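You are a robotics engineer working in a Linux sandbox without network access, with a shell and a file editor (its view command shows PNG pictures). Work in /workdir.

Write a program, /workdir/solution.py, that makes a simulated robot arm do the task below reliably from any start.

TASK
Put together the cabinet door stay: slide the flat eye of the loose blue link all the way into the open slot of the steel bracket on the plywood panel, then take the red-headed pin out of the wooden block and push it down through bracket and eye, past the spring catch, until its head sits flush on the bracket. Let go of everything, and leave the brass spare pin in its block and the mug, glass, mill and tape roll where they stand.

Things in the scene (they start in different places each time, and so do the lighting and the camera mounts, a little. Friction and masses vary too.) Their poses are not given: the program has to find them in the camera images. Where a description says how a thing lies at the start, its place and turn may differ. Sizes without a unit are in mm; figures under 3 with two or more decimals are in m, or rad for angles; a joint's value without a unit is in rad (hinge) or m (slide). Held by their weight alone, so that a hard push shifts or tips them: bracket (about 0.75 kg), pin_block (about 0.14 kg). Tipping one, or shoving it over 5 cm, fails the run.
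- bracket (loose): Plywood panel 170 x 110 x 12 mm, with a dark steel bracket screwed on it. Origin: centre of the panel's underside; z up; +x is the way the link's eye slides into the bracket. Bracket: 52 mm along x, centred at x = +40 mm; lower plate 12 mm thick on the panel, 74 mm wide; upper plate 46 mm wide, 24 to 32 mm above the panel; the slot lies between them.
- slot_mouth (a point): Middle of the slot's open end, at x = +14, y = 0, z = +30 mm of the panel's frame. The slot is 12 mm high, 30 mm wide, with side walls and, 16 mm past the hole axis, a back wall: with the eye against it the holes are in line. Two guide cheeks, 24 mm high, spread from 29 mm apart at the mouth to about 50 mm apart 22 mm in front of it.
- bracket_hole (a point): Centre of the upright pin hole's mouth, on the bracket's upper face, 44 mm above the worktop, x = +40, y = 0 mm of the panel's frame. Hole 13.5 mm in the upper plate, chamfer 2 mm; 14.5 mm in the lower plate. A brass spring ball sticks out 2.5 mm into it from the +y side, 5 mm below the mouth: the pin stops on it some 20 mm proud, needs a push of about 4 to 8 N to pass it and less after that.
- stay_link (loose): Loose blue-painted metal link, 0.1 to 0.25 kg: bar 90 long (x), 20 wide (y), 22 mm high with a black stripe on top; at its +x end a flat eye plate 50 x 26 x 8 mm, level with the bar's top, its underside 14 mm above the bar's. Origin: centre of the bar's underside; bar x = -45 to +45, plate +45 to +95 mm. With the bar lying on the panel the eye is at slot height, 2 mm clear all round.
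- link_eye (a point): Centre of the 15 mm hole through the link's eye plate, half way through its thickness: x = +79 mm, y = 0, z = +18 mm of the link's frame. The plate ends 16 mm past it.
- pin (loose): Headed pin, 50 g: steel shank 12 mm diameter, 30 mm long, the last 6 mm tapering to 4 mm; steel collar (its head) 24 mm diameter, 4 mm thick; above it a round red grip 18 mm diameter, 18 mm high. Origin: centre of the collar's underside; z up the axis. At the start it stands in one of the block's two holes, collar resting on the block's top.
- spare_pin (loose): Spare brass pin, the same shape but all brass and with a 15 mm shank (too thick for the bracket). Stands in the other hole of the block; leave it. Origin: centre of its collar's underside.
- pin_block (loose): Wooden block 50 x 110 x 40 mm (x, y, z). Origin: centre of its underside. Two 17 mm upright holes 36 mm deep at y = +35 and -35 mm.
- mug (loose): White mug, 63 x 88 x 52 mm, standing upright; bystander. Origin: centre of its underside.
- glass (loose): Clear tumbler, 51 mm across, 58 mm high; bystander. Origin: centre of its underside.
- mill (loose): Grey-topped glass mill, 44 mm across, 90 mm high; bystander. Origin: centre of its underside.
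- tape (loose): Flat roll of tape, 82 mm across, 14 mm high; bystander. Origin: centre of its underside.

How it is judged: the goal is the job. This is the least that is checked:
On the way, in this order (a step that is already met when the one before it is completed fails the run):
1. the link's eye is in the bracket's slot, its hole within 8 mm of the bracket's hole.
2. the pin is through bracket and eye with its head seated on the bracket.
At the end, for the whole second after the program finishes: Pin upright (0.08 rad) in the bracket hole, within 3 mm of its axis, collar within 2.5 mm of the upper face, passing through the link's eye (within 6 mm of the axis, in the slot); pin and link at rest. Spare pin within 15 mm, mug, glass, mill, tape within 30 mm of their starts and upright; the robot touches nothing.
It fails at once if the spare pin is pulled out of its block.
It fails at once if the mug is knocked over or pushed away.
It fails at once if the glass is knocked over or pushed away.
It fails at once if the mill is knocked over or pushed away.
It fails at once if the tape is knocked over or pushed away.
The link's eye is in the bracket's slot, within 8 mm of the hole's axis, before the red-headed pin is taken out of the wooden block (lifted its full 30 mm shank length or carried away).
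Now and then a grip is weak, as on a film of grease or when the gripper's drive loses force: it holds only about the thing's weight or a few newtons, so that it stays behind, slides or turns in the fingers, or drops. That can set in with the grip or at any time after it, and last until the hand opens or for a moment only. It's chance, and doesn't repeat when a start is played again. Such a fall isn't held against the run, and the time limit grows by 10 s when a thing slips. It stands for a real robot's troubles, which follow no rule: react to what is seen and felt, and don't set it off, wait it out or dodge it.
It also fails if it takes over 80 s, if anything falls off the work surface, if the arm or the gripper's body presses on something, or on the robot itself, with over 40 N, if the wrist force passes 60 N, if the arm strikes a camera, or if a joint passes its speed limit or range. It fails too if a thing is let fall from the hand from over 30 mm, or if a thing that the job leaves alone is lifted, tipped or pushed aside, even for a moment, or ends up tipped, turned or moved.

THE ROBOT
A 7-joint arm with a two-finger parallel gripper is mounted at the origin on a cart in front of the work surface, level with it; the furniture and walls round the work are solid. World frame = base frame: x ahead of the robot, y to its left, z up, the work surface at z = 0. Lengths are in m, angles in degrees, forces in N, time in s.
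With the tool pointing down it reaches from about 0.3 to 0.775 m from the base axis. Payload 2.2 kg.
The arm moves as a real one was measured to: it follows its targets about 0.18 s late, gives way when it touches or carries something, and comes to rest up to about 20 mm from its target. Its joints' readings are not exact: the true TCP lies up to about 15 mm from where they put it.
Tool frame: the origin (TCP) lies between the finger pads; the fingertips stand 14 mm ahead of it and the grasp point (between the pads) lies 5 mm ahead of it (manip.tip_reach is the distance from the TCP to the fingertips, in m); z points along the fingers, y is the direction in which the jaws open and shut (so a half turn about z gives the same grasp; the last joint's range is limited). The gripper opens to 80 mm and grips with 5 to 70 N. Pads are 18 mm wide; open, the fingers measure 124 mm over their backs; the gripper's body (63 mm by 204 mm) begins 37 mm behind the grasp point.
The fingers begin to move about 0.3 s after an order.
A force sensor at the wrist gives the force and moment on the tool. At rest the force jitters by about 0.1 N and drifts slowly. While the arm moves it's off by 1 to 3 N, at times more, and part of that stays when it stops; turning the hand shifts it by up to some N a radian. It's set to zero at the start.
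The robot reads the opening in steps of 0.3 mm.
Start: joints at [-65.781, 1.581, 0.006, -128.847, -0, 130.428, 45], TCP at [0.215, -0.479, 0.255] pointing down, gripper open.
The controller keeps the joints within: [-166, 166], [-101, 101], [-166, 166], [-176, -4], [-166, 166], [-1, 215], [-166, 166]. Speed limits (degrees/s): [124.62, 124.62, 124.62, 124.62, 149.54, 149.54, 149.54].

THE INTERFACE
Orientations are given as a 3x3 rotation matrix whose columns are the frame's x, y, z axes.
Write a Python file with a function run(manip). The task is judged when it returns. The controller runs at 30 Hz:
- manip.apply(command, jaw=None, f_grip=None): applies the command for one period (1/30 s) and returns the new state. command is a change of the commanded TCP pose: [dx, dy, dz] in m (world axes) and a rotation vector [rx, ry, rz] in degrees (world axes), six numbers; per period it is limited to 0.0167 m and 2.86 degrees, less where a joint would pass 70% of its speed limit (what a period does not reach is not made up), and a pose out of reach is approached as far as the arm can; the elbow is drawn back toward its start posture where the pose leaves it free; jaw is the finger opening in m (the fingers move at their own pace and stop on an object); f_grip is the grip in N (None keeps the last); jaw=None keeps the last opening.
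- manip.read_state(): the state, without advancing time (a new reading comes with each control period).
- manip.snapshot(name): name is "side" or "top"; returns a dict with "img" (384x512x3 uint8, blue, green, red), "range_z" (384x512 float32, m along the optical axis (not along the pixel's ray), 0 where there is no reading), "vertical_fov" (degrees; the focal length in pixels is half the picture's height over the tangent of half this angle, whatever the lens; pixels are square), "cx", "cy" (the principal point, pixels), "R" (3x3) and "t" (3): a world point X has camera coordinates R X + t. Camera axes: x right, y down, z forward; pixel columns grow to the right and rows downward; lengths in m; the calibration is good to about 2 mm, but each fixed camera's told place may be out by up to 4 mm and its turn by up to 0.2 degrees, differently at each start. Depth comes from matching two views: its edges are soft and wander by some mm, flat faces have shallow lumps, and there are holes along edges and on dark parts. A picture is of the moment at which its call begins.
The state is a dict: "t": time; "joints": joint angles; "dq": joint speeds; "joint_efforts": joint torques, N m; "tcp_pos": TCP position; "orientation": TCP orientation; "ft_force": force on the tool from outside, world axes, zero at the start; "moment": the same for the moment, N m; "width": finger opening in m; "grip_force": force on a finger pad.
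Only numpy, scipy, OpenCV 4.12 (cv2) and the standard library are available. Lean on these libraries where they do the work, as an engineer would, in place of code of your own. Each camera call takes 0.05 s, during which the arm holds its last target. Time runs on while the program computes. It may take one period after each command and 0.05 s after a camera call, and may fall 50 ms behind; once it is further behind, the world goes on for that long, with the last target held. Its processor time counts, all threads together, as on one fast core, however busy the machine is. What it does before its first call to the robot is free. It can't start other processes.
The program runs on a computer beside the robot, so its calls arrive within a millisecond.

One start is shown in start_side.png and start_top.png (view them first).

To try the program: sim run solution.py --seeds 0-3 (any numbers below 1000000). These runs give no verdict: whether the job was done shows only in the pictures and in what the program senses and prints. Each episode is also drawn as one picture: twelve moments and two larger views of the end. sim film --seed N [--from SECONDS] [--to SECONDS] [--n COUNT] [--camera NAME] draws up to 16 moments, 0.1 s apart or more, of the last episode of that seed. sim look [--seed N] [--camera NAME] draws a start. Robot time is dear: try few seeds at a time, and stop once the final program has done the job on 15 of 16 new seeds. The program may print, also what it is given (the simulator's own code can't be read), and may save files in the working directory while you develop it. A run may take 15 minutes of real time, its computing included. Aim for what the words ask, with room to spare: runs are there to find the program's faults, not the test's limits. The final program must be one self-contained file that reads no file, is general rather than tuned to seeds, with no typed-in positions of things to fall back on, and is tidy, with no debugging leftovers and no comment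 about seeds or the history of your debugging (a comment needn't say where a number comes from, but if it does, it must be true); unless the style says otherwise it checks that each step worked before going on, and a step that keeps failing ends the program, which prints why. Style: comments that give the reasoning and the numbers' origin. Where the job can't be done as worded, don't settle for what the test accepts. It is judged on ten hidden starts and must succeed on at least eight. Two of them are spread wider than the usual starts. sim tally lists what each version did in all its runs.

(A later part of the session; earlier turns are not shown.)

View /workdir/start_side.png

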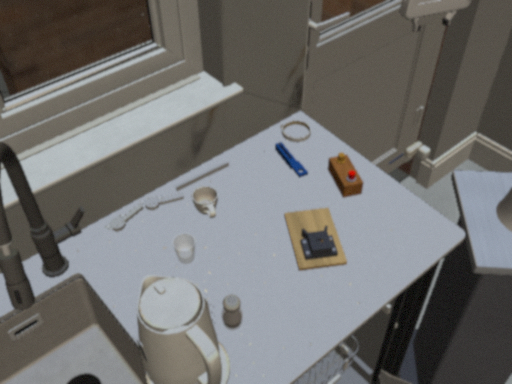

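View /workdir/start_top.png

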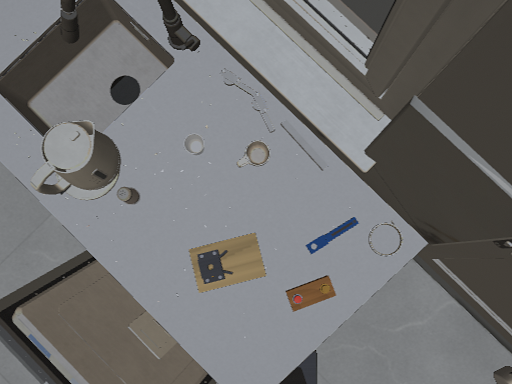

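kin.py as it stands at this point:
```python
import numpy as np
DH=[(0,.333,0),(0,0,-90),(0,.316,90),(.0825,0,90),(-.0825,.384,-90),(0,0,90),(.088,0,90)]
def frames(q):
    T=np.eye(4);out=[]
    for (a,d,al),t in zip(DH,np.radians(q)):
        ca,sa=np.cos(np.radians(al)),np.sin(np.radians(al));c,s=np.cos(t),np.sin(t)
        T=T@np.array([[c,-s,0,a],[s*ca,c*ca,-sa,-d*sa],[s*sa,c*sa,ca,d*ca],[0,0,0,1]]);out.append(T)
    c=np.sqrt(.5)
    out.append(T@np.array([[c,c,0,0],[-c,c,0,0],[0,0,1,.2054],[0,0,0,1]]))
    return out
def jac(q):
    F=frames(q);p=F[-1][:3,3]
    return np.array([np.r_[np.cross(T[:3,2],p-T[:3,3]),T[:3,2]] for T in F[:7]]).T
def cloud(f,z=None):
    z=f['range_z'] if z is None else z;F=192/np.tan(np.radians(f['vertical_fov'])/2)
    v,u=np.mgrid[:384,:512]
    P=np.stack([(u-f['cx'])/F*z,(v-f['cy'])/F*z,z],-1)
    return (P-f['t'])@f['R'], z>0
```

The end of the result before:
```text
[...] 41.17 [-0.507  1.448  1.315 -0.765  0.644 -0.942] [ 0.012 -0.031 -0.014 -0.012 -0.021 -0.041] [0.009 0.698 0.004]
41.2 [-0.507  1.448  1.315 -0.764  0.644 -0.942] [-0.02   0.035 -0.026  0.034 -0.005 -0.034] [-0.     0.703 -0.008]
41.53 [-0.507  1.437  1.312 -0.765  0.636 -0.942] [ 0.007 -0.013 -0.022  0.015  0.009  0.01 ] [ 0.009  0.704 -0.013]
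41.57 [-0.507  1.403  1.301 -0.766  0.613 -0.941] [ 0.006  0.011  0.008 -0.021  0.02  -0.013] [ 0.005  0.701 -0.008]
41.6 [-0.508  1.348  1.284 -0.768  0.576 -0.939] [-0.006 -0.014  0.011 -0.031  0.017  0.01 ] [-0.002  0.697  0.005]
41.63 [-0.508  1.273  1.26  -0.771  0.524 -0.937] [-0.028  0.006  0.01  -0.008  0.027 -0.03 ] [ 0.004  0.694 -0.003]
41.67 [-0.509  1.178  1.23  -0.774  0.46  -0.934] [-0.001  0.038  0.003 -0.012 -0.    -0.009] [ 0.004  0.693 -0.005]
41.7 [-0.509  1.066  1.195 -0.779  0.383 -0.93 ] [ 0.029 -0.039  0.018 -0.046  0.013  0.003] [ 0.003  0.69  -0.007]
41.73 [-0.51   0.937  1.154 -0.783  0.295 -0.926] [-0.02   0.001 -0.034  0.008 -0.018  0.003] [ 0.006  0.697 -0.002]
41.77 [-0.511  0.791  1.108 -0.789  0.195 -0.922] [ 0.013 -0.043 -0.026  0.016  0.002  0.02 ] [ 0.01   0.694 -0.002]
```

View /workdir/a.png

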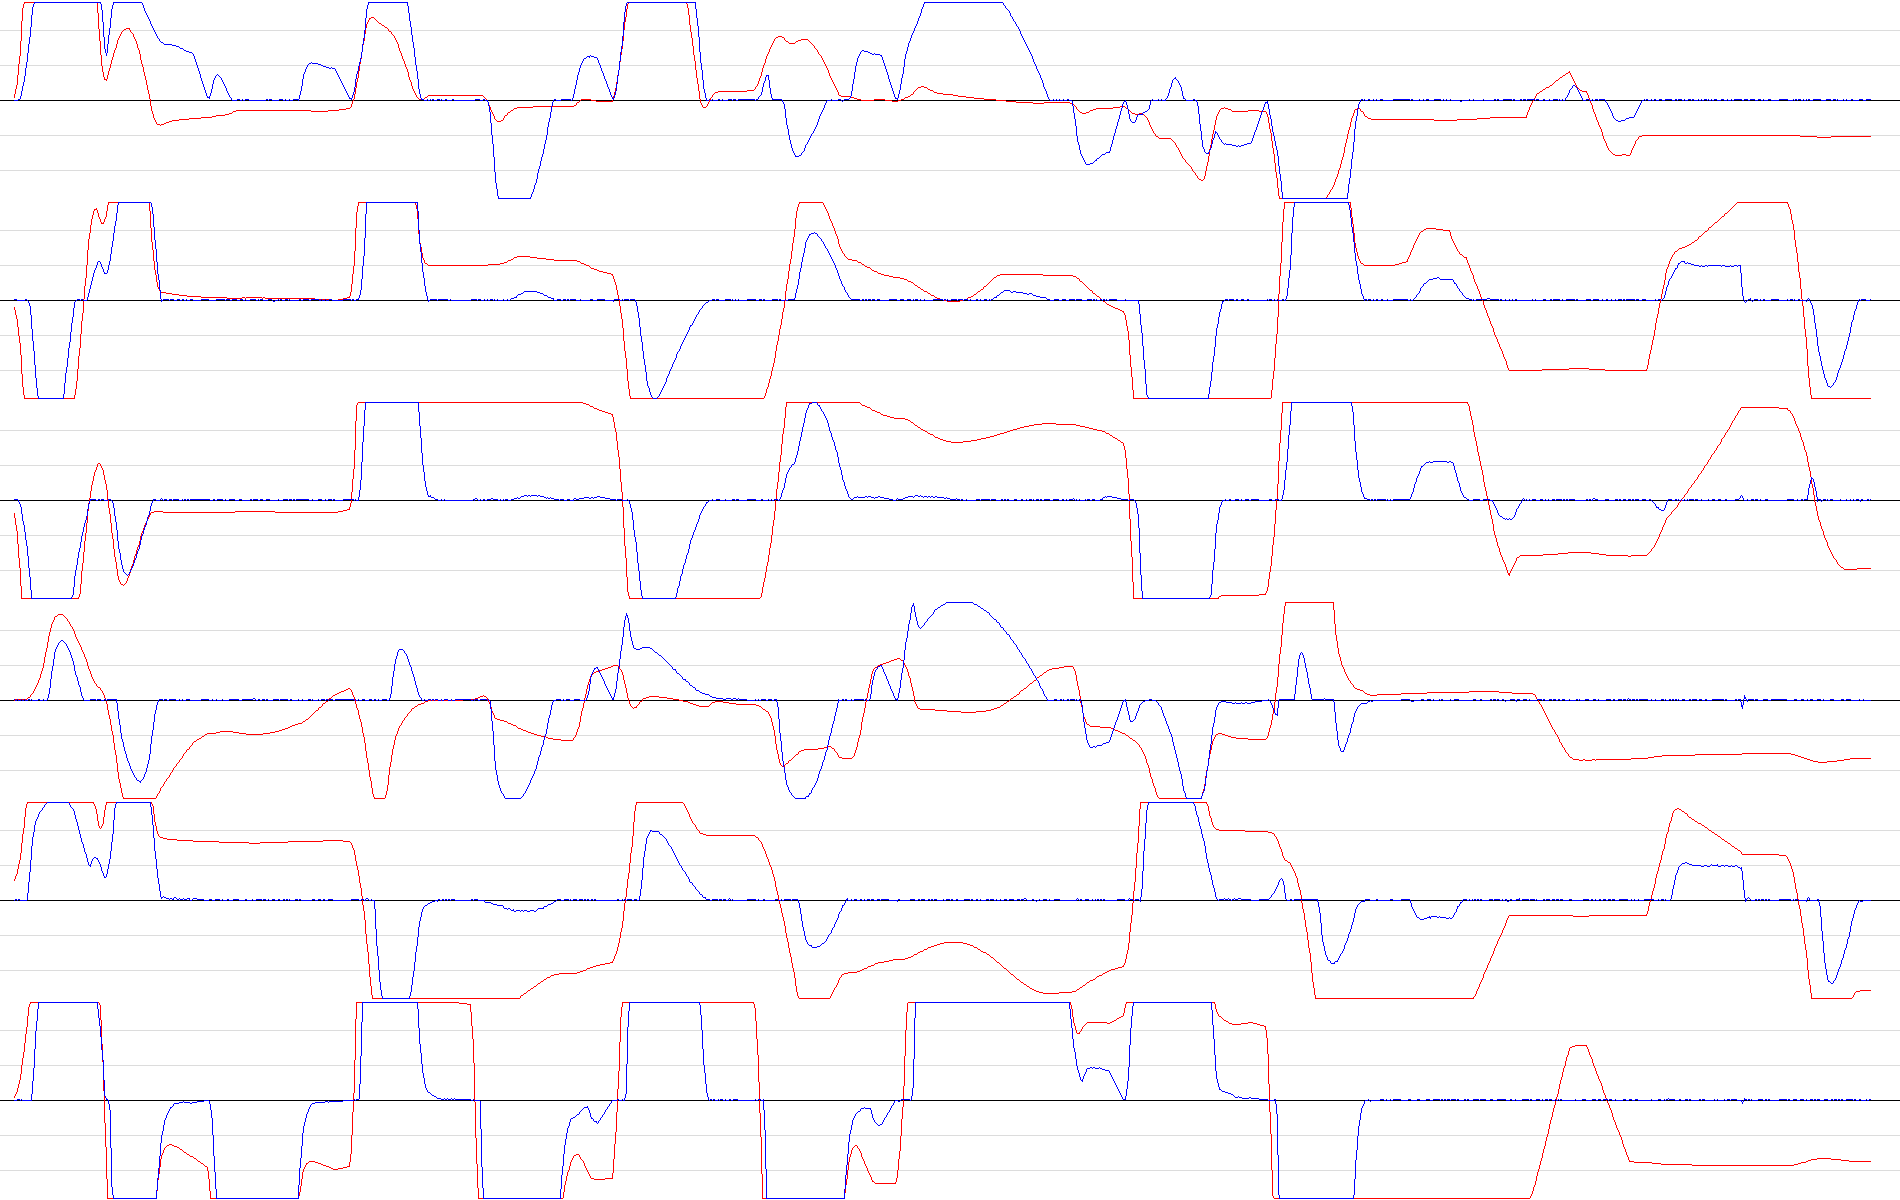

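```bash
cd /workdir; cat > a5.py <<'E'
import pickle,numpy as np,cv2
from kin import *
from scipy.spatial.transform import Rotation as Ro
from scipy.optimize import least_squares
np.set_printoptions(precision=2,suppress=True,linewidth=200)
log,shots=pickle.load(open('d/e1b.pkl','rb'))
t=np.array([s['t'] for s in log])
L=[s for s in log if s['t']>32]
t=np.array([s['t'] for s in L]);Q=np.radians([s['joints'] for s in L]);V=np.radians([s['dq'] for s in L]);Tq=np.array([s['joint_efforts'] for s in L])
J=np.array([jac(s['joints']) for s in L])
def ik(q,p,R):
    q=q.copy()
    for _ in range(4):
        T=frames(np.degrees(q))[-1];e=np.r_[p-T[:3,3],Ro.from_matrix(R@T[:3,:3].T).as_rotvec()];q+=np.linalg.pinv(jac(np.degrees(q)))@e
    return q
qc=Q[0];QC=[]
for s in L: qc=ik(qc,s['cp'],s['cR']);QC.append(qc)
QC=np.array(QC)
for i in list(range(12,40))+list(range(len(L)-62,len(L)-35)):print(round(t[i],2),np.degrees(QC[i]-Q[i]),np.degrees(V[i])[[1,3,5]],Tq[i])
free=np.array([abs(s['ft_force'][2])<1.5 for s in L])
for d in (0,1,2,3):
  def res(x,ret=False):
    kx,kr=x[:2];kq=x[2:9];dx,dr=x[9:11];dq=x[11:18]
    E=np.roll(QC,d,0)-Q
    tau=np.einsum('nji,j,njk,nk->ni',J,np.r_[[kx]*3,[kr]*3],J,E)+kq*E-np.einsum('nji,j,njk,nk->ni',J,np.r_[[dx]*3,[dr]*3],J,V)-dq*V
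    r=(Tq-tau)[free][4:];A=np.c_[np.ones(len(r)),Q[free][4:][:,[1,3]]]
    r=r-A@np.linalg.lstsq(A,r,rcond=None)[0]
    return np.r_[r.ravel(),.02*(x-x0)/x0]
  x0=np.array([400,15,40,30,50,25,35,25,10,37,2,4,6,5,5,3,2,1.]);o=least_squares(res,x0);print(d,o.x,o.fun.std())
E
python3 a5.py
```

```text
32.73 [-0.55  0.59  0.24  1.56 -0.2  -1.7  -1.37] [0.02 0.03 0.01] [ -1.18 -35.45   0.62  16.48  -0.56   1.8   -0.51]
32.77 [-0.55  0.64  0.24  1.66 -0.2  -1.75 -1.37] [-0.    0.03  0.01] [ -1.18 -35.47   0.6   16.48  -0.54   1.78  -0.51]
32.8 [-0.55  0.7   0.24  1.75 -0.2  -1.79 -1.37] [ 0.02  0.09 -0.06] [ -1.2  -35.49   0.61  16.59  -0.55   1.78  -0.51]
32.83 [-0.55  0.75  0.24  1.85 -0.2  -1.83 -1.37] [-0.02  0.36 -0.42] [ -1.2  -35.44   0.63  16.65  -0.56   1.78  -0.51]
32.87 [-0.55  0.8   0.24  1.93 -0.2  -1.86 -1.37] [ 0.02  0.72 -0.72] [ -1.17 -35.42   0.61  16.68  -0.54   1.77  -0.51]
32.9 [-0.55  0.85  0.24  2.   -0.2  -1.88 -1.37] [ 0.13  1.14 -1.  ] [ -1.18 -35.39   0.62  16.68  -0.53   1.79  -0.5 ]
32.93 [-0.55  0.9   0.24  2.06 -0.2  -1.89 -1.37] [ 0.26  1.53 -1.2 ] [ -1.19 -35.36   0.6   16.67  -0.54   1.79  -0.51]
32.97 [-0.55  0.94  0.25  2.1  -0.2  -1.9  -1.37] [ 0.43  1.87 -1.38] [ -1.19 -35.31   0.61  16.65  -0.56   1.8   -0.49]
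33.0 [-0.55  0.97  0.25  2.13 -0.2  -1.9  -1.37] [ 0.6   2.14 -1.49] [ -1.19 -35.31   0.62  16.65  -0.53   1.79  -0.5 ]
33.03 [-0.55  1.    0.25  2.16 -0.19 -1.9  -1.37] [ 0.83  2.42 -1.53] [ -1.19 -35.34   0.59  16.63  -0.54   1.8   -0.49]
33.07 [-0.55  1.03  0.25  2.17 -0.19 -1.89 -1.37] [ 0.98  2.67 -1.57] [ -1.18 -35.35   0.62  16.62  -0.56   1.76  -0.49]
33.1 [-0.55  1.04  0.25  2.18 -0.19 -1.89 -1.37] [ 1.16  2.77 -1.58] [ -1.23 -35.4    0.6   16.61  -0.54   1.79  -0.48]
33.13 [-0.55  1.06  0.25  2.19 -0.19 -1.89 -1.37] [ 1.3   2.86 -1.5 ] [ -1.2  -35.43   0.62  16.6   -0.54   1.8   -0.49]
33.17 [-0.56  1.06  0.25  2.2  -0.19 -1.89 -1.37] [ 1.41  2.96 -1.5 ] [ -1.22 -35.47   0.6   16.63  -0.56   1.77  -0.5 ]
33.2 [-0.56  1.07  0.25  2.2  -0.19 -1.89 -1.37] [ 1.48  2.99 -1.4 ] [ -1.22 -35.49   0.63  16.63  -0.56   1.78  -0.51]
33.23 [-0.56  1.07  0.25  2.2  -0.19 -1.89 -1.37] [ 1.63  3.03 -1.33] [ -1.23 -35.59   0.59  16.66  -0.57   1.78  -0.51]
33.27 [-0.56  1.07  0.25  2.2  -0.19 -1.89 -1.37] [ 1.66  2.96 -1.43] [ -1.21 -35.61   0.62  16.67  -0.53   1.79  -0.51]
33.3 [-0.56  1.07  0.25  2.2  -0.19 -1.89 -1.37] [ 1.65  2.98 -1.35] [ -1.21 -35.68   0.63  16.69  -0.54   1.78  -0.48]
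33.33 [-0.56  1.07  0.25  2.2  -0.19 -1.89 -1.37] [ 1.7   3.03 -1.34] [ -1.22 -35.73   0.63  16.73  -0.53   1.8   -0.49]
33.37 [-0.56  1.06  0.25  2.2  -0.19 -1.9  -1.37] [ 1.69  3.04 -1.33] [ -1.23 -35.8    0.62  16.7   -0.54   1.8   -0.49]
33.4 [-0.56  1.06  0.25  2.2  -0.19 -1.9  -1.37] [ 1.69  3.04 -1.31] [ -1.24 -35.85   0.59  16.72  -0.54   1.79  -0.52]
33.43 [-0.56  1.05  0.25  2.2  -0.19 -1.9  -1.37] [ 1.77  3.09 -1.37] [ -1.25 -35.87   0.61  16.74  -0.53   1.79  -0.51]
33.47 [-0.56  1.05  0.25  2.2  -0.19 -1.91 -1.37] [ 1.73  3.05 -1.33] [ -1.23 -35.93   0.61  16.75  -0.55   1.78  -0.51]
33.5 [-0.56  1.05  0.25  2.2  -0.19 -1.91 -1.37] [ 1.66  3.09 -1.4 ] [ -1.25 -35.97   0.59  16.78  -0.53   1.8   -0.49]
33.53 [-0.56  1.04  0.25  2.2  -0.19 -1.91 -1.37] [ 1.66  3.05 -1.41] [ -1.23 -35.99   0.57  16.81  -0.55   1.81  -0.48]
33.57 [-0.56  1.04  0.25  2.21 -0.19 -1.91 -1.37] [ 1.65  3.04 -1.42] [ -1.26 -36.04   0.59  16.81  -0.55   1.79  -0.51]
33.6 [-0.56  1.04  0.25  2.21 -0.19 -1.91 -1.37] [ 1.61  3.05 -1.41] [ -1.26 -36.1    0.59  16.83  -0.55   1.81  -0.47]
33.63 [-0.56  1.04  0.25  2.21 -0.19 -1.91 -1.37] [ 1.65  3.04 -1.43] [ -1.27 -36.11   0.59  16.85  -0.55   1.78  -0.51]
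41.17 [ 0.06  1.48 -0.45  1.34  0.01  0.65 -1.5 ] [-0.03 -0.01 -0.02] [ -1.1  -35.68  -0.25  14.82  -0.6    2.89  -0.47]
41.2 [ 0.06  1.48 -0.45  1.34  0.01  0.65 -1.5 ] [ 0.04 -0.03 -0.  ] [ -1.07 -35.68  -0.26  14.85  -0.58   2.88  -0.48]
41.53 [ 0.06  1.47 -0.45  1.34  0.01  0.64 -1.5 ] [-0.01 -0.02  0.01] [ -1.1  -35.69  -0.26  14.83  -0.59   2.88  -0.49]
41.57 [ 0.06  1.43 -0.45  1.33  0.01  0.62 -1.5 ] [0.01 0.01 0.02] [ -1.07 -35.67  -0.27  14.82  -0.6    2.91  -0.49]
41.6 [ 0.06  1.38 -0.45  1.31  0.01  0.58 -1.5 ] [-0.01  0.01  0.02] [ -1.09 -35.71  -0.25  14.86  -0.59   2.89  -0.45]
41.63 [ 0.06  1.31 -0.45  1.28  0.    0.53 -1.49] [0.01 0.01 0.03] [ -1.08 -35.75  -0.28  14.87  -0.59   2.87  -0.47]
41.67 [ 0.06  1.21 -0.46  1.25  0.    0.47 -1.49] [ 0.04  0.   -0.  ] [ -1.11 -35.89  -0.28  14.92  -0.6    2.88  -0.46]
41.7 [ 0.06  1.1  -0.46  1.21  0.    0.4  -1.49] [-0.04  0.02  0.01] [ -1.09 -36.    -0.27  14.95  -0.57   2.87  -0.47]
41.73 [ 0.07  0.97 -0.46  1.17 -0.    0.31 -1.49] [ 0.   -0.03 -0.02] [ -1.1  -36.16  -0.26  14.99  -0.57   2.87  -0.47]
41.77 [ 0.07  0.83 -0.47  1.13 -0.    0.21 -1.49] [-0.04 -0.03  0.  ] [ -1.1  -36.37  -0.25  15.05  -0.58   2.86  -0.46]
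41.8 [ 0.07  0.67 -0.47  1.07 -0.01  0.1  -1.48] [-0.02  0.02  0.01] [ -1.08 -36.58  -0.25  15.12  -0.58   2.85  -0.46]
41.83 [ 0.08  0.49 -0.47  1.02 -0.01 -0.01 -1.48] [ 0.03 -0.01 -0.  ] [ -1.07 -36.85  -0.27  15.18  -0.59   2.82  -0.46]
41.87 [ 0.08  0.31 -0.48  0.96 -0.01 -0.14 -1.48] [-0.01 -0.02 -0.  ] [ -1.08 -37.14  -0.28  15.3   -0.58   2.82  -0.47]
41.9 [ 0.08  0.11 -0.48  0.9  -0.02 -0.28 -1.48] [-0.02  0.04 -0.07] [ -1.08 -37.45  -0.28  15.37  -0.59   2.82  -0.47]
41.93 [ 0.09 -0.09 -0.49  0.83 -0.02 -0.42 -1.47] [-0.06 -0.02 -0.06] [ -1.07 -37.76  -0.26  15.49  -0.58   2.81  -0.47]
41.97 [ 0.09 -0.31 -0.5   0.77 -0.03 -0.57 -1.47] [-0.01  0.03 -0.05] [ -1.08 -38.14  -0.23  15.59  -0.6    2.76  -0.48]
42.0 [ 0.1  -0.53 -0.5   0.7  -0.03 -0.73 -1.47] [-0.09  0.02 -0.09] [ -1.08 -38.51  -0.24  15.71  -0.62   2.77  -0.48]
42.03 [ 0.1  -0.76 -0.51  0.63 -0.04 -0.89 -1.46] [-0.07  0.    0.1 ] [ -1.08 -38.88  -0.24  15.85  -0.56   2.74  -0.47]
42.07 [ 0.11 -1.   -0.51  0.55 -0.04 -1.06 -1.46] [0.08 0.72 0.19] [ -1.05 -39.22  -0.27  15.84  -0.59   2.66  -0.47]
42.1 [ 0.11 -1.24 -0.52  0.44 -0.05 -1.23 -1.45] [-0.08  1.41 -0.04] [ -1.1  -39.44  -0.23  15.65  -0.59   2.55  -0.47]
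42.13 [ 0.12 -1.48 -0.53  0.32 -0.05 -1.41 -1.45] [-0.25  1.81 -0.01] [ -1.06 -39.64  -0.26  15.49  -0.6    2.48  -0.47]
42.17 [ 0.12 -1.72 -0.53  0.19 -0.06 -1.59 -1.45] [-0.81  1.6  -0.02] [ -1.07 -39.82  -0.22  15.44  -0.59   2.36  -0.45]
42.2 [ 0.13 -1.93 -0.54  0.07 -0.06 -1.77 -1.44] [-1.56  1.24 -0.05] [ -1.05 -39.91  -0.26  15.38  -0.61   2.25  -0.46]
42.23 [ 0.13 -2.12 -0.54 -0.03 -0.07 -1.96 -1.44] [-2.48  0.62 -0.03] [ -1.09 -39.93  -0.23  15.39  -0.59   2.14  -0.45]
42.27 [ 0.14 -2.28 -0.55 -0.11 -0.07 -2.14 -1.43] [-3.39 -0.09  0.02] [ -1.09 -39.9   -0.24  15.4   -0.57   2.02  -0.48]
42.3 [ 0.14 -2.41 -0.56 -0.17 -0.08 -2.33 -1.43] [-3.97  0.01  0.  ] [ -1.08 -39.82  -0.24  15.28  -0.59   1.86  -0.46]
42.33 [ 0.15 -2.52 -0.56 -0.24 -0.09 -2.51 -1.42] [-4.55  0.01 -0.59] [ -1.1  -39.74  -0.24  15.15  -0.59   1.75  -0.46]
0 [233.1   -1.68  37.96  45.02  42.1   29.58 -31.88  30.56  21.11  20.42  -2.05   3.87  12.31   6.57   8.1   -1.53   4.7    0.56] 0.07166248476365646
1 [268.96   0.71  38.35  45.12  40.    27.23 -21.1   31.59  19.59  19.46  -1.35   4.53  11.23   6.98   7.27  -1.29   4.7    0.6 ] 0.05331674278911109
2 [300.82   3.46  38.8   44.59  37.98  25.1   -8.    32.39  17.81  15.81  -0.72   4.87   9.76   6.47   6.36  -0.94   4.5    0.67] 0.044826386556426887
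3 [325.19   6.27  39.18  43.5   36.3   23.36   5.79  32.95  15.99   9.57  -0.24   4.66   7.93   4.98   5.33  -0.48   4.1    0.75] 0.0534432568576208
```

```bash
cd /workdir; cat > fake.py <<'E'
"""Offline stand-in of the arm, fitted to my own logs, for tuning the follower."""
import numpy as np
from kin import *
from scipy.spatial.transform import Rotation as Ro
MS=[4.97,.647,3.23,3.59,1.23,1.67,1.5]
CM=[(0,0,-.048),(0,-.029,0),(.0275,.039,-.0665),(-.053,.104,.027),(-.012,.041,-.038),(.06,-.014,-.0105),(0,0,.1)]
Q0=np.radians([-65.781,1.581,.006,-128.847,0,130.428,45])
def mass(q,arm):
    F=frames(np.degrees(q));M=np.eye(7)*arm
    Z=np.array([T[:3,2] for T in F[:7]]);O=np.array([T[:3,3] for T in F[:7]])
    for i in range(7):
        c=F[i][:3,:3]@CM[i]+O[i];J=np.cross(Z,c-O);J[i+1:]=0;W=Z.copy();W[i+1:]=0
        M+=MS[i]*J@J.T+.006*MS[i]*W@W.T
    return M
class Fake:
    tip_reach=.0136
    def __init__(s,F=(1.1,1.3,.9,1.2,.6,.45,.5),kx=400,kr=15,delay=2,dsc=1,arm=.2,kq=1,null=.012):
        s.__dict__.update(F=np.array(F),delay=delay,dsc=dsc,arm=arm,null=null)
        s.Kx=np.r_[[kx]*3,[kr]*3];s.Kq=np.array([40,30,50,25,35,25,10.])*kq
        s.qc=Q0.copy();s.q=Q0+np.radians([0,.105,0,-.087,0,0,0]);s.v=np.zeros(7);s.t=0;s.buf=[Q0.copy()]*6;s.f=np.zeros(7);s.load=0
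        T=frames(np.degrees(Q0))[-1];s.p=T[:3,3];s.R=T[:3,:3]
    def read_state(s):
        T=frames(np.degrees(s.q))[-1]
        return dict(t=s.t,joints=np.degrees(s.q),dq=np.degrees(s.v),tcp_pos=T[:3,3],orientation=T[:3,:3],ft_force=np.zeros(3),moment=np.zeros(3),width=.08,grip_force=0)
    def apply(s,c,jaw=None,f_grip=None):
        c=np.array(c);s.p=s.p+c[:3];s.R=Ro.from_rotvec(c[3:],degrees=True).as_matrix()@s.R
        q=s.qc.copy()
        for k in range(2):
            T=frames(np.degrees(q))[-1];J=jac(np.degrees(q));P=np.linalg.pinv(J)
            q+=P@np.r_[s.p-T[:3,3],Ro.from_matrix(s.R@T[:3,:3].T).as_rotvec()]
            if k==0:
                n=np.eye(7)-P@J;q+=n[:,2]/n[2,2]*(-q[2])*s.null
        s.qc=q;s.buf=s.buf[1:]+[q];qc=s.buf[-1-s.delay]
        J=jac(np.degrees(s.q));M=mass(s.q,s.arm);Kp=J.T@(s.Kx[:,None]*J)+np.diag(s.Kq)
        Kd=(J.T@(np.array([37,37,37,2,2,2.])[:,None]*J)+np.diag([4,6,5,5,3,2,1.]))*s.dsc
        h=1/120;A=np.linalg.inv(M+h*Kd)
        for _ in range(4):
            v=A@(M@s.v+h*(Kp@(qc-s.q)-J[2]*s.load+s.f))
            for it in range(6):
                for j in range(7):
                    f=min(max(s.f[j]-v[j]/(h*A[j,j]),-s.F[j]),s.F[j]);v+=A[:,j]*h*(f-s.f[j]);s.f[j]=f
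            s.v=v;s.q=s.q+h*v
        s.t+=1/30
        return s.read_state()
E
cat > a6.py <<'E'
import pickle,sys
from fake import *
from scipy.optimize import least_squares
from multiprocessing import Pool
np.set_printoptions(precision=2,suppress=True,linewidth=200)
log,shots=pickle.load(open('d/e1b.pkl','rb'));s0=shots[0]['s'];log=[s for s in log if s['t']<40.4]
def sim(a):
    x,d=a
    m=Fake(F=x[:7],kx=x[7]*400,kr=x[8]*15,dsc=x[9],arm=x[10]*.2,kq=1,delay=d);p=s0['tcp_pos'];R=s0['orientation'];r=[];t=log[0]['t']
    for s in log:
        for _ in range(int(round((s['t']-t)*30))-1): m.apply(np.zeros(6))
        t=s['t'];o=m.apply(np.r_[s['cp']-p,Ro.from_matrix(s['cR']@R.T).as_rotvec(degrees=True)]);p=s['cp'];R=s['cR']
        r.append(np.r_[(o['tcp_pos']-s['tcp_pos'])*1e3,Ro.from_matrix(o['orientation']@s['orientation'].T).as_rotvec(degrees=True)*4])
    return np.array(r).ravel()
with Pool(4) as P:
  for d in(1,2):
    x=np.array([1.1,1.3,.9,1.2,.6,.45,.5,1,1,1,1])
    for it in range(5):
        rs=P.map(sim,[(x,d)]+[(x*np.exp(.08*e),d) for e in np.eye(11)]);J=(np.array(rs[1:])-rs[0]).T/.08
        print(d,x,rs[0].reshape(-1,6).std(0),rs[0].reshape(-1,6).mean(0));x=x*np.exp(np.clip(-np.linalg.solve(J.T@J+100*np.eye(11),J.T@rs[0]),-.4,.4))
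E
OMP_NUM_THREADS=1 python3 a6.py
```

```text
1 [1.1  1.3  0.9  1.2  0.6  0.45 0.5  1.   1.   1.   1.  ] [2.57 2.74 1.49 1.14 0.87 6.5 ] [ 1.39 -0.79  5.81 -0.04 -1.22  0.32]
1 [1.09 0.87 0.93 1.07 0.9  0.49 0.55 1.06 1.11 1.49 1.1 ] [0.98 0.9  1.02 0.74 0.8  0.66] [ 1.44 -1.16  5.45  0.14 -1.14 -0.27]
1 [1.12 0.58 0.96 1.05 0.97 0.5  0.57 1.06 1.1  1.51 1.34] [0.93 0.94 1.34 0.66 0.79 0.51] [ 1.64 -1.14  4.87  0.24 -1.07 -0.35]
1 [1.12 0.39 0.96 1.03 0.97 0.51 0.56 1.03 1.07 1.48 1.26] [1.   0.97 1.67 0.67 0.71 0.47] [ 1.73 -1.14  4.6   0.26 -1.04 -0.38]
1 [1.12 0.34 0.93 1.07 0.94 0.53 0.55 0.97 0.99 1.4  1.25] [1.02 1.02 1.81 0.65 0.61 0.5 ] [ 1.74 -1.17  4.51  0.25 -1.08 -0.39]
2 [1.1  1.3  0.9  1.2  0.6  0.45 0.5  1.   1.   1.   1.  ] [1.2  1.17 1.25 1.14 0.82 2.83] [ 1.12 -1.22  6.01 -0.03 -1.22  0.09]
2 [1.07 0.87 0.97 1.15 0.9  0.46 0.55 1.22 1.23 1.33 0.78] [0.79 0.7  1.02 0.85 0.93 0.61] [ 1.42 -1.22  5.26  0.15 -1.06 -0.19]
2 [1.07 0.58 1.   1.12 1.03 0.49 0.58 1.17 1.2  1.3  0.72] [0.86 0.7  1.38 0.74 0.83 0.41] [ 1.62 -1.19  4.77  0.26 -1.   -0.32]
2 [1.05 0.39 0.98 1.08 1.01 0.5  0.56 1.1  1.13 1.25 0.7 ] [1.   0.73 1.76 0.74 0.71 0.4 ] [ 1.69 -1.21  4.52  0.27 -1.   -0.34]
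2 [1.07 0.43 0.97 1.13 0.99 0.51 0.55 1.06 1.06 1.19 0.72] [1.   0.77 1.71 0.71 0.67 0.44] [ 1.69 -1.22  4.52  0.26 -1.02 -0.36]
```

```bash
cd /workdir; sed -i 's/-J\[2\]\*s.load+s.f/-J[2]*s.load+s.bias+s.f/; s/s.load=0/s.load=0;s.bias=np.zeros(7)/' fake.py
sed -i 's/p=s0\[.tcp_pos.\];R=s0\[.orientation.\];/m.bias[[0,1,3,5]]=np.log(x[11:15]);p=s0["tcp_pos"];R=s0["orientation"];/; s/.45,.5,1,1,1,1\])/.45,.5,1,1,1.3,1,1,2,1,1])/; s/np.eye(11)/np.eye(15)/g; s/for d in(1,2)/for d in(2,)/; s/range(5)/range(7)/' a6.py; OMP_NUM_THREADS=1 python3 a6.py
```

```text
2 [1.1  1.3  0.9  1.2  0.6  0.45 0.5  1.   1.   1.3  1.   1.   2.   1.   1.  ] [1.44 1.41 1.26 1.03 0.68 2.01] [ 1.9  -1.55  4.07 -0.01 -0.91 -0.26]
2 [0.87 1.   0.76 0.93 0.9  0.57 0.51 0.89 0.96 1.14 0.67 1.49 2.98 0.67 0.8 ] [0.62 0.76 0.6  0.49 0.5  0.45] [ 1.25 -0.57  2.07 -0.13  0.06 -0.14]
2 [0.81 0.98 0.71 0.9  0.88 0.56 0.52 0.84 0.93 1.09 0.5  1.78 4.45 0.45 0.84] [0.68 0.58 0.6  0.54 0.46 0.32] [ 0.39 -0.18  0.33 -0.24 -0.02 -0.04]
2 [0.79 0.98 0.69 0.89 0.86 0.56 0.52 0.82 0.91 1.07 0.45 1.76 4.72 0.4  0.85] [0.7  0.53 0.61 0.53 0.45 0.32] [-0.   -0.2   0.05 -0.25 -0.07 -0.03]
2 [0.79 0.98 0.68 0.89 0.86 0.56 0.52 0.82 0.91 1.07 0.44 1.76 4.71 0.4  0.85] [0.7  0.53 0.61 0.54 0.45 0.32] [ 0.   -0.2   0.05 -0.25 -0.07 -0.03]
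2 [0.78 0.98 0.68 0.89 0.86 0.56 0.52 0.82 0.91 1.07 0.44 1.76 4.71 0.4  0.85] [0.7  0.53 0.61 0.54 0.45 0.32] [ 0.   -0.2   0.05 -0.25 -0.07 -0.03]
2 [0.78 0.98 0.68 0.89 0.86 0.56 0.52 0.82 0.91 1.07 0.44 1.76 4.71 0.4  0.85] [0.7  0.53 0.61 0.54 0.45 0.32] [ 0.   -0.2   0.05 -0.25 -0.07 -0.03]
```

```bash
cd /workdir; mkdir -p src; cat > src/p1_base.py <<'E'
"""Assemble the cabinet door stay: link into the bracket's slot, then the pin through both.

Neither the arm (15 mm) nor the cameras (5 mm or more) are exact enough for the job as they
come, so everything is measured in one frame, that of the top camera levelled on the worktop:
the parts by fitting their drawn shapes to the pictures, the hand by fitting its shape to the
depth pictures. Heights that matter are found by touch. After each step the program looks at
the result and, if a grip slipped, carries on from where things really are.

Lengths are in m and angles in degrees, unless a name or comment says otherwise.
"""
import itertools
from collections import deque

import cv2
import numpy as np
from scipy.spatial.transform import Rotation

MM = 1e-3
DT = 1 / 30
UP = np.array([0.0, 0.0, 1.0])

# Sizes from the task's description.
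PANEL_TOP = 12 * MM
MOUTH_X = 14 * MM                 # slot mouth, panel frame
HOLE = np.array([40, 0, 44]) * MM  # mouth of the pin hole, panel frame
EYE_X = 79 * MM                   # eye's centre, link frame
LINK_TIP_X = 95 * MM
BAR_WIDTH = 20 * MM
BLOCK_TOP = 40 * MM
SHANK = 30 * MM
COLLAR = 4 * MM
PIN_TOP = 22 * MM                 # top of the red grip over the collar's underside
PIN_GRIP_WIDTH = 18 * MM
TIP_REACH = 13.6 * MM             # TCP to fingertips
# Centre of mass of bar and eye plate, worked out from their volumes.
LINK_COM_X = 12.5 * MM


class Setback(Exception):
    """A step did not work; the job can be taken up again from a fresh look."""


class GiveUp(Exception):
    """The job cannot be carried on."""


# ---------------------------------------------------------------- poses

def pose(position, yaw=0.0, pitch=0.0):
    """4x4 pose, pitched about its own y axis and turned about the vertical."""
    cy, sy = np.cos(np.radians(yaw)), np.sin(np.radians(yaw))
    cp, sp = np.cos(np.radians(pitch)), np.sin(np.radians(pitch))
    return np.array([[cy * cp, -sy, cy * sp, position[0]],
                     [sy * cp, cy, sy * sp, position[1]],
                     [-sp, 0, cp, position[2]],
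                     [0, 0, 0, 1]])


def hand_pose(x):
    """Tool pose for x = (TCP x, y, z, yaw, pitch); at pitch 0 the fingers point down."""
    return pose(x[:3], x[3], x[4]) * [1, -1, -1, 1]


def place(T, points):
    return np.asarray(points) @ T[:3, :3].T + T[:3, 3]


def local(T, points):
    return (np.asarray(points) - T[:3, 3]) @ T[:3, :3]


def yaw_of(T):
    return np.degrees(np.arctan2(T[1, 0], T[0, 0]))


def wrap(angle):
    return (angle + 180) % 360 - 180


def twist(T, T0):
    """Shift and rotation vector (rad), in world axes, that take pose T0 to pose T."""
    turn = Rotation.from_matrix(T[:3, :3] @ T0[:3, :3].T).as_rotvec()
    return np.r_[T[:3, 3] - T0[:3, 3], turn]


def nudged(T, d):
    """Pose T moved by the twist d."""
    out = T.copy()
    out[:3, :3] = Rotation.from_rotvec(d[3:]).as_matrix() @ T[:3, :3]
    out[:3, 3] += d[:3]
    return out


# The arm's joint ranges and looks are those of a Franka Panda; with that arm's published
# Denavit-Hartenberg table (a, d, alpha) the joints read give the TCP that is read.
DH = [(0, 0.333, 0), (0, 0, -90), (0, 0.316, 90), (0.0825, 0, 90),
      (-0.0825, 0.384, -90), (0, 0, 90), (0.088, 0, 90)]
FLANGE_TO_TCP = pose((0, 0, 0.2056), -45)


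def kinematics(joints):
    """Tool pose, 6x7 Jacobian (per rad) and the seven joint frames."""
    T, frames = np.eye(4), []
    for (a, d, alpha), q in zip(DH, np.radians(joints)):
        ca, sa = np.cos(np.radians(alpha)), np.sin(np.radians(alpha))
        c, s = np.cos(q), np.sin(q)
        T = T @ np.array([[c, -s, 0, a], [s * ca, c * ca, -sa, -d * sa],
                          [s * sa, c * sa, ca, d * ca], [0, 0, 0, 1]])
        frames.append(T)
    T, frames = T @ FLANGE_TO_TCP, np.array(frames)
    axes = frames[:, :3, 2]
    return T, np.vstack([np.cross(axes, T[:3, 3] - frames[:, :3, 3]).T, axes.T]), frames


E
cat > src/p2_vision.py <<'E'
# ---------------------------------------------------------------- cameras

class Camera:
    """A fixed camera whose told pose is corrected against the scene."""

    def __init__(self, manip, name, blur):
        shot = manip.snapshot(name)
        self.manip, self.name, self.blur = manip, name, blur
        rows, cols = shot["range_z"].shape
        self.focal = rows / 2 / np.tan(np.radians(shot["vertical_fov"]) / 2)
        self.principal = np.array([shot["cx"], shot["cy"]], float)
        self.pose = np.eye(4)
        self.pose[:3, :3] = np.transpose(shot["R"])
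        self.pose[:3, 3] = -self.pose[:3, :3] @ shot["t"]
        pixels = np.mgrid[:rows, :cols][::-1].transpose(1, 2, 0)
        self.rays = np.dstack([(pixels - self.principal) / self.focal,
                               np.ones((rows, cols))]).astype(np.float32)
        self.white = np.ones(3, np.float32)

    def project(self, points):
        p = local(self.pose, points)
        return p[..., :2] / p[..., 2:] * self.focal + self.principal

    def at_height(self, pixels, z):
        """Where the rays of some pixels meet the level plane at height z."""
        xy = (np.asarray(pixels, float) - self.principal) / self.focal
        rays = np.concatenate([xy, np.ones_like(xy[..., :1])], -1) @ self.pose[:3, :3].T
        return self.pose[:3, 3] + rays * (z - self.pose[2, 3]) / rays[..., 2:]

    def look(self, count=1):
        """The mean of some snapshots: their noise is independent."""
        shots = [self.manip.snapshot(self.name) for _ in range(count)]
        depth = sum(s["range_z"] for s in shots)
        seen = sum((s["range_z"] > 0).astype(np.float32) for s in shots)
        depth = np.where(seen > count / 2, depth / np.maximum(seen, 1), np.float32("nan"))
        return View(self, sum(s["img"].astype(np.float32) for s in shots) / count, depth)

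    def level(self, view):
        """Tilt and raise the camera so that the worktop is z = 0; take its colour for white."""
        p, colour = view.points()[::3, ::3].reshape(-1, 3), view.img[::3, ::3].reshape(-1, 3)
        keep = (np.abs(p[:, 2]) < 20 * MM) & (np.hypot(p[:, 0], p[:, 1]) < 0.9)
        A = np.c_[p[:, :2] - self.pose[:2, 3], np.ones(len(p))]
        for band in (8 * MM, 5 * MM, 4 * MM, 4 * MM):
            plane = np.linalg.lstsq(A[keep], p[keep, 2], rcond=None)[0]
            keep &= np.abs(p[:, 2] - A @ plane) < band
        self.pose = nudged(self.pose, np.array([0, 0, -plane[2], -plane[1], plane[0], 0]))
        self.white = np.median(colour[keep], axis=0)


class View:
    """A colour and a depth picture of one camera."""

    def __init__(self, camera, img, depth):
        self.camera, self.img, self.depth = camera, img, depth

    def points(self):
        """World point of each pixel, NaN where there is no reading."""
        return cv2.transform(self.camera.rays * self.depth[..., None], self.camera.pose[:3])

    def mask(self, colour):
        """Pixels of a part's colour. Ratios to the worktop's colour cancel the lighting."""
        b, g, r = cv2.split(self.img / self.camera.white + np.float32(0.02))
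        if colour == "blue":
            return (b > 1.7 * r) & (b > 1.2 * g) & (b > 0.15)
        if colour == "red":
            return (r > 2.8 * g) & (g < 1.5 * b) & (r > 0.25)
        return (r > 1.4 * b) & (g > 1.1 * b) & (r > 0.3)  # wood

    def blobs(self, colour, least):
        """Pixel lists of the patches of a colour that lie on the worktop, largest first."""
        mask = cv2.morphologyEx(self.mask(colour).astype(np.uint8), cv2.MORPH_CLOSE,
                                np.ones((2, 2), np.uint8), anchor=(0, 0)) if False else \
            self.mask(colour).astype(np.uint8)
        _, labels, stats, _ = cv2.connectedComponentsWithStats(mask)
        height, found = self.points()[..., 2], []
        for k in np.argsort(-stats[1:, cv2.CC_STAT_AREA]) + 1:
            if stats[k, cv2.CC_STAT_AREA] < least:
                break
            rows, cols = np.nonzero(labels == k)
            z = height[rows, cols]
            z = z[np.isfinite(z)]
            if len(z) and -10 * MM < np.median(z) < 90 * MM:
                found.append((np.c_[cols, rows], np.median(z)))
        return found


# ---------------------------------------------------------------- shapes of the parts

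def rectangle(x0, x1, half_width):
    return [(x0, -half_width), (x1, -half_width), (x1, half_width), (x0, half_width)]


def circle(x, y, radius):
    a = np.radians(np.arange(0, 360, 30))
    return np.c_[x + radius * np.cos(a), y + radius * np.sin(a)] 


def prism(outline, z0, z1):
    """Faces (corners in m, normal) of an upright prism in mm, grouped by equal shade."""
    xy = np.array(outline, float)
    low, high = (np.c_[xy, np.full(len(xy), z)] * MM for z in (z0, z1))
    sides = []
    for i in range(len(xy) if z1 > z0 else 0):
        corners = np.array([low[i - 1], low[i], high[i], high[i - 1]])
        sides.append((corners, np.cross(low[i] - low[i - 1], UP)))
    groups = [[side] for side in sides] if len(sides) <= 4 else [sides]
    return groups + [[(high, UP)]]


# Listed in the order in which they are painted, so from the bottom up. The cheeks' thickness
# and the stripe's size were measured in the pictures; the rest is from the task.
CHEEKS = [[(14, 14.5), (12.5, 18.5), (-9.5, 28.5), (-8, 25)],
          [(14, -14.5), (-8, -25), (-9.5, -28.5), (12.5, -18.5)]]
BRACKET_SOLIDS = [(rectangle(-85, 85, 55), 0, 12), (rectangle(14, 66, 37), 12, 24),
                  (CHEEKS[0], 12, 36), (CHEEKS[1], 12, 36), (rectangle(14, 66, 23), 24, 44)]
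LINK_SOLIDS = [(rectangle(-45, 45, 10), 0, 22), (rectangle(45, 95, 13), 14, 22)]
BLOCK_SOLIDS = [(rectangle(-25, 25, 55), 0, 40)]
PIN_SOLIDS = [(circle(0, 0, 12), 0, 4), (circle(0, 0, 9), 4, 22)]


def shape(solids):
    return [group for solid in solids for group in prism(*solid)]


BRACKET = shape(BRACKET_SOLIDS + [(circle(40, 0, 7), 44, 44)])
LINK = shape(LINK_SOLIDS + [(circle(79, 0, 7), 22, 22), (rectangle(-30, 30, 3), 22, 22)])
BLOCK = shape(BLOCK_SOLIDS + [(outline + (0, y), z0, z1) for y in (-35, 35)
                              for outline, z0, z1 in ((circle(0, 0, 12), 40, 44),
                                                      (circle(0, 0, 9), 44, 62))])
PIN_HEAD = shape(PIN_SOLIDS)


def draw(camera, groups, T, corner, size, colours):
    """A window of the picture that a shape at pose T gives, with one colour per group."""
    fine = 4  # drawn this much finer and averaged, for edges that are right to a part of a pixel
    canvas = np.zeros((size[1] * fine, size[0] * fine, 4), np.float32)
    eye = local(T, camera.pose[:3, 3])
    for faces, colour in zip(groups, colours):
        for corners, normal in faces:
            if normal @ (eye - corners[0]) > 0:
                uv = (camera.project(place(T, corners)) - corner + 0.5) * fine - 0.5
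                cv2.fillConvexPoly(canvas, np.round(uv * 16).astype(np.int32), colour, shift=4)
    return cv2.GaussianBlur(cv2.resize(canvas, size, interpolation=cv2.INTER_AREA),
                            (0, 0), camera.blur)


def fit_shape(view, groups, T, margins=(3, 2, 2, 2), free=(0, 1, 5), ignore=None):
    """Refine a part's pose by drawing it and comparing with the picture.

    Each face's colour is solved for, and the background is continued inward from `margins`
    pixels outside the outline, so nothing is assumed about the lighting. `free` picks the
    twist components to adjust. Returns the pose and the mean colour misfit (0 to 255), which
    is infinite if most of the part is hidden.
    """
    camera, count = view.camera, len(groups)
    corners = place(T, np.vstack([c for faces in groups for c, _ in faces]))
    uv = camera.project(corners)
    corner = np.maximum(uv.min(0).astype(int) - 10, 0)
    end = np.minimum(uv.max(0).astype(int) + 11, view.depth.shape[::-1])
    if np.any(end - corner < 12):
        return T, np.inf
    size = tuple(int(n) for n in end - corner)
    window = np.s_[corner[1]:end[1], corner[0]:end[0]]
    img = view.img[window]
    height = camera.pose[2, 3] + view.depth[window] * (camera.rays[window] @ camera.pose[2, :3])
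    hidden = height > corners[:, 2].max() + 25 * MM
    if ignore is not None:
        hidden |= ignore[window]
    clear = cv2.dilate(hidden.astype(np.uint8), np.ones((5, 5), np.uint8)) == 0
    one_hot = np.eye(-(-count // 4) * 4)
    # Steps for the derivatives: about a third of a pixel at the part's rim.
    reach = np.linalg.norm(corners - T[:3, 3], axis=1).max()
    steps = np.eye(6)[list(free)] * 0.8 * MM / np.array([1, 1, 1, reach, reach, reach])
    for margin in margins:
        cover = np.dstack([draw(camera, groups, T, corner, size, one_hot[:count, k:k + 4].tolist())
                           for k in range(0, count, 4)])[..., :count]
        body = cover.sum(2)
        near = cv2.dilate((body > 0.5).astype(np.uint8),
                          cv2.getStructuringElement(cv2.MORPH_ELLIPSE, (2 * margin + 1,) * 2)) > 0
        use = near & clear
        if use.sum() < 0.45 * near.sum():
            return T, np.inf
        outside = (~near & clear).astype(np.float32)
        background = (cv2.GaussianBlur(img * outside[..., None], (0, 0), margin)
                      / (cv2.GaussianBlur(outside, (0, 0), margin)[..., None] + 1e-9))[use]
        A, b = cover[use], img[use] - (1 - body[use, None]) * background
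        weight = np.ones(len(A))
        for _ in range(2):
            colours = np.linalg.solve((A.T * weight) @ A + 1e-2 * np.eye(count), (A.T * weight) @ b)
            misfit = b - A @ colours
            # Screws, grain and neighbours are not drawn: large misfits count for less.
            weight = 1 / (1 + (misfit ** 2).mean(1) / 25 ** 2)
        paint = np.c_[colours, np.ones(count)].tolist()
        slopes = []
        for step in steps:
            change = (draw(camera, groups, nudged(T, step), corner, size, paint)
                      - draw(camera, groups, nudged(T, -step), corner, size, paint))[use] / 2
            slopes.append((change[:, :3] - change[:, 3:] * background).ravel())
        J, w = np.array(slopes), np.repeat(weight, 3)
        move = np.linalg.solve((J * w) @ J.T + np.eye(len(J)), (J * w) @ misfit.ravel())
        T = nudged(T, np.clip(move, -6, 6) @ steps)
    return T, np.abs(misfit).mean()


def outline_pose(camera, pixels, z):
    """Pose (x along the long side), length and width of the rectangle round a patch."""
    xy = camera.at_height(pixels, z)[:, :2]
    centre, sides, angle = cv2.minAreaRect((xy / MM).astype(np.float32))
    yaw = angle if sides[0] > sides[1] else angle + 90
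    return pose((centre[0] * MM, centre[1] * MM, 0), yaw), max(sides) * MM, min(sides) * MM


def find_woodwork(view):
    """Poses of the panel and of the pin block, told apart by their size."""
    camera, panel, block = view.camera, None, None
    for pixels, _ in view.blobs("wood", 300):
        T, length, width = outline_pose(camera, pixels, PANEL_TOP)
        if panel is None and abs(length - 170 * MM) < 20 * MM and abs(width - 110 * MM) < 20 * MM:
            # The bracket leaves a gap in the wood on the panel's +x half.
            if local(T, camera.at_height(pixels, PANEL_TOP))[:, 0].mean() > 0:
                T = T @ pose((0, 0, 0), 180)
            panel = fit_shape(view, BRACKET, T, ignore=view.mask("blue"))[0]
        T, length, width = outline_pose(camera, pixels, BLOCK_TOP)
        if block is None and abs(length - 110 * MM) < 20 * MM and abs(width - 50 * MM) < 15 * MM:
            block = fit_shape(view, BLOCK, T @ pose((0, 0, 0), 90))[0]
    return panel, block


E
python3 - <<'E'
import re
s=open('/workdir/src/p2_vision.py').read()
a=s.index('        mask = cv2.morphologyEx');b=s.index('        _, labels, stats')
s=s[:a]+'        mask = self.mask(colour).astype(np.uint8)\n'+s[b:]
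s=s.replace('np.sin(a)] \n','np.sin(a)]\n')
open('/workdir/src/p2_vision.py','w').write(s)
E
cat src/p[12]*.py > sol_dev.py
cat > t1.py <<'E'
import pickle,time
from sol_dev import *
np.set_printoptions(precision=2,suppress=True,linewidth=200)
log,shots=pickle.load(open('d/e1b.pkl','rb'))
class M:
    k=0;i=0
    def snapshot(s,n): s.i+=1;return shots[s.k][n][s.i%3]
m=M();top=Camera(m,'top',.35);side=Camera(m,'side',.9)
vt=top.look(3);vs=side.look(3);top.level(vt);side.level(vs)
def pr(T):return np.r_[T[:3,3]*1e3,yaw_of(T)]
if __name__=='__main__':
  t=time.time();panel,block=find_woodwork(vt);print(time.time()-t,pr(panel),pr(block))
  px,z=vt.blobs('blue',100)[0];T,l,w=outline_pose(top,px,.02);print(l,w,z)
  R=[fit_shape(vt,LINK,T@pose((0,0,0),a)@pose((-.025,0,0))) for a in(0,180)];print([(pr(a),b) for a,b in R]);link=min(R,key=lambda r:r[1])[0]
  px,z=vt.blobs('red',10)[0];pin=pose(top.at_height(px.mean(0),.062)-[0,0,.022]);print(pr(pin),len(px))
  ims=[]
  for v in(vt,vs):
    row=[]
    for g,T,fr in((BRACKET,panel,(0,1,5)),(BLOCK,block,(0,1,5)),(LINK,link,(0,1,5)),(PIN_HEAD,pin,(0,1))):
        t=time.time();T2,e=fit_shape(v,g,T,(5,4,3,2,2,2),fr);t=time.time()-t
        T3,e3=fit_shape(v,g,T2,(2,2,2),fr)
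        print(v.camera.name,pr(T2)-pr(T),pr(T3)-pr(T2),e,t,[round(fit_shape(v,g,T2,(2,),fr)[1],2) for v.camera.blur in(.2,.35,.5,.7,.9,1.1,1.3)]);v.camera.blur=.35 if v is vt else .9
        c=v.camera.project(T2[:3,3]).astype(int)-45;im=cv2.resize(v.img[c[1]:c[1]+90,c[0]:c[0]+90].astype(np.uint8),None,fx=5,fy=5,interpolation=0)
        for fs in g:
            for cc,n in fs:
                if n@(local(T2,v.camera.pose[:3,3])-cc[0])>0: cv2.polylines(im,[((v.camera.project(place(T2,cc))-c+.5)*5-.5).round().astype(np.int32)],True,(0,255,0))
        row.append(im)
    ims.append(np.hstack(row))
  cv2.imwrite('a.png',np.vstack(ims))
E
OMP_NUM_THREADS=1 python3 t1.py
```

View /workdir/a.png

```text
0.09852361679077148 [527.6  185.46   0.    62.33] [ 440.59 -103.24    0.    176.64]
0.13921971130371094 0.025258155822753908 0.019095419
[(array([ 641.53, -130.51,    0.  ,   41.02]), np.float64(14.053733280543808)), (array([ 679.43,  -97.83,    0.  , -139.67]), np.float64(6.015184738305569))]
[ 439.42 -137.95   40.      0.  ] 42
top [-0.2  -0.11  0.   -0.13] [-0.02  0.04  0.    0.  ] 5.693739954520346 0.08693647384643555 [np.float64(5.71), np.float64(5.7), np.float64(5.8), np.float64(6.2), np.float64(6.61), np.float64(7.02), np.float64(7.41)]
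top [-0.07 -0.18  0.   -0.02] [ 0.   -0.01  0.   -0.  ] 4.863976247586763 0.04544544219970703 [np.float64(4.73), np.float64(4.82), np.float64(5.52), np.float64(6.98), np.float64(8.28), np.float64(9.38), np.float64(10.32)]
top [-0.03  0.19  0.    0.03] [-0.03 -0.08  0.   -0.08] 5.9467780072597725 0.023094892501831055 [np.float64(5.96), np.float64(5.93), np.float64(6.4), np.float64(8.05), np.float64(9.88), np.float64(11.62), np.float64(13.2)]
top [-0.63 -0.27  0.    0.  ] [-0.09 -0.11  0.    0.  ] 8.12132571549622 0.010991334915161133 [np.float64(8.22), np.float64(8.24), np.float64(8.6), np.float64(9.82), np.float64(11.0), np.float64(11.99), np.float64(12.84)]
side [-3.16  0.63  0.   -0.16] [0.02 0.06 0.   0.09] 5.334646313644329 0.09361553192138672 [np.float64(6.92), np.float64(6.76), np.float64(6.04), np.float64(5.42), np.float64(5.27), np.float64(5.37), np.float64(5.65)]
side [-1.16  1.02  0.   -0.01] [0.   0.03 0.   0.05] 5.273730762525757 0.04771757125854492 [np.float64(9.33), np.float64(9.06), np.float64(7.65), np.float64(6.03), np.float64(5.28), np.float64(5.18), np.float64(5.56)]
side [-0.9   2.84  0.   -1.15] [-0.24 -0.06  0.   -0.06] 9.709507105160482 0.02116847038269043 [np.float64(13.59), np.float64(13.19), np.float64(11.5), np.float64(10.02), np.float64(9.52), np.float64(9.67), np.float64(10.12)]
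side [-2.91 -1.58  0.    0.  ] [0.05 0.37 0.   0.  ] 11.995269979383075 0.011442899703979492 [np.float64(15.3), np.float64(15.12), np.float64(14.15), np.float64(12.86), np.float64(11.99), np.float64(11.04), np.float64(10.79)]
```

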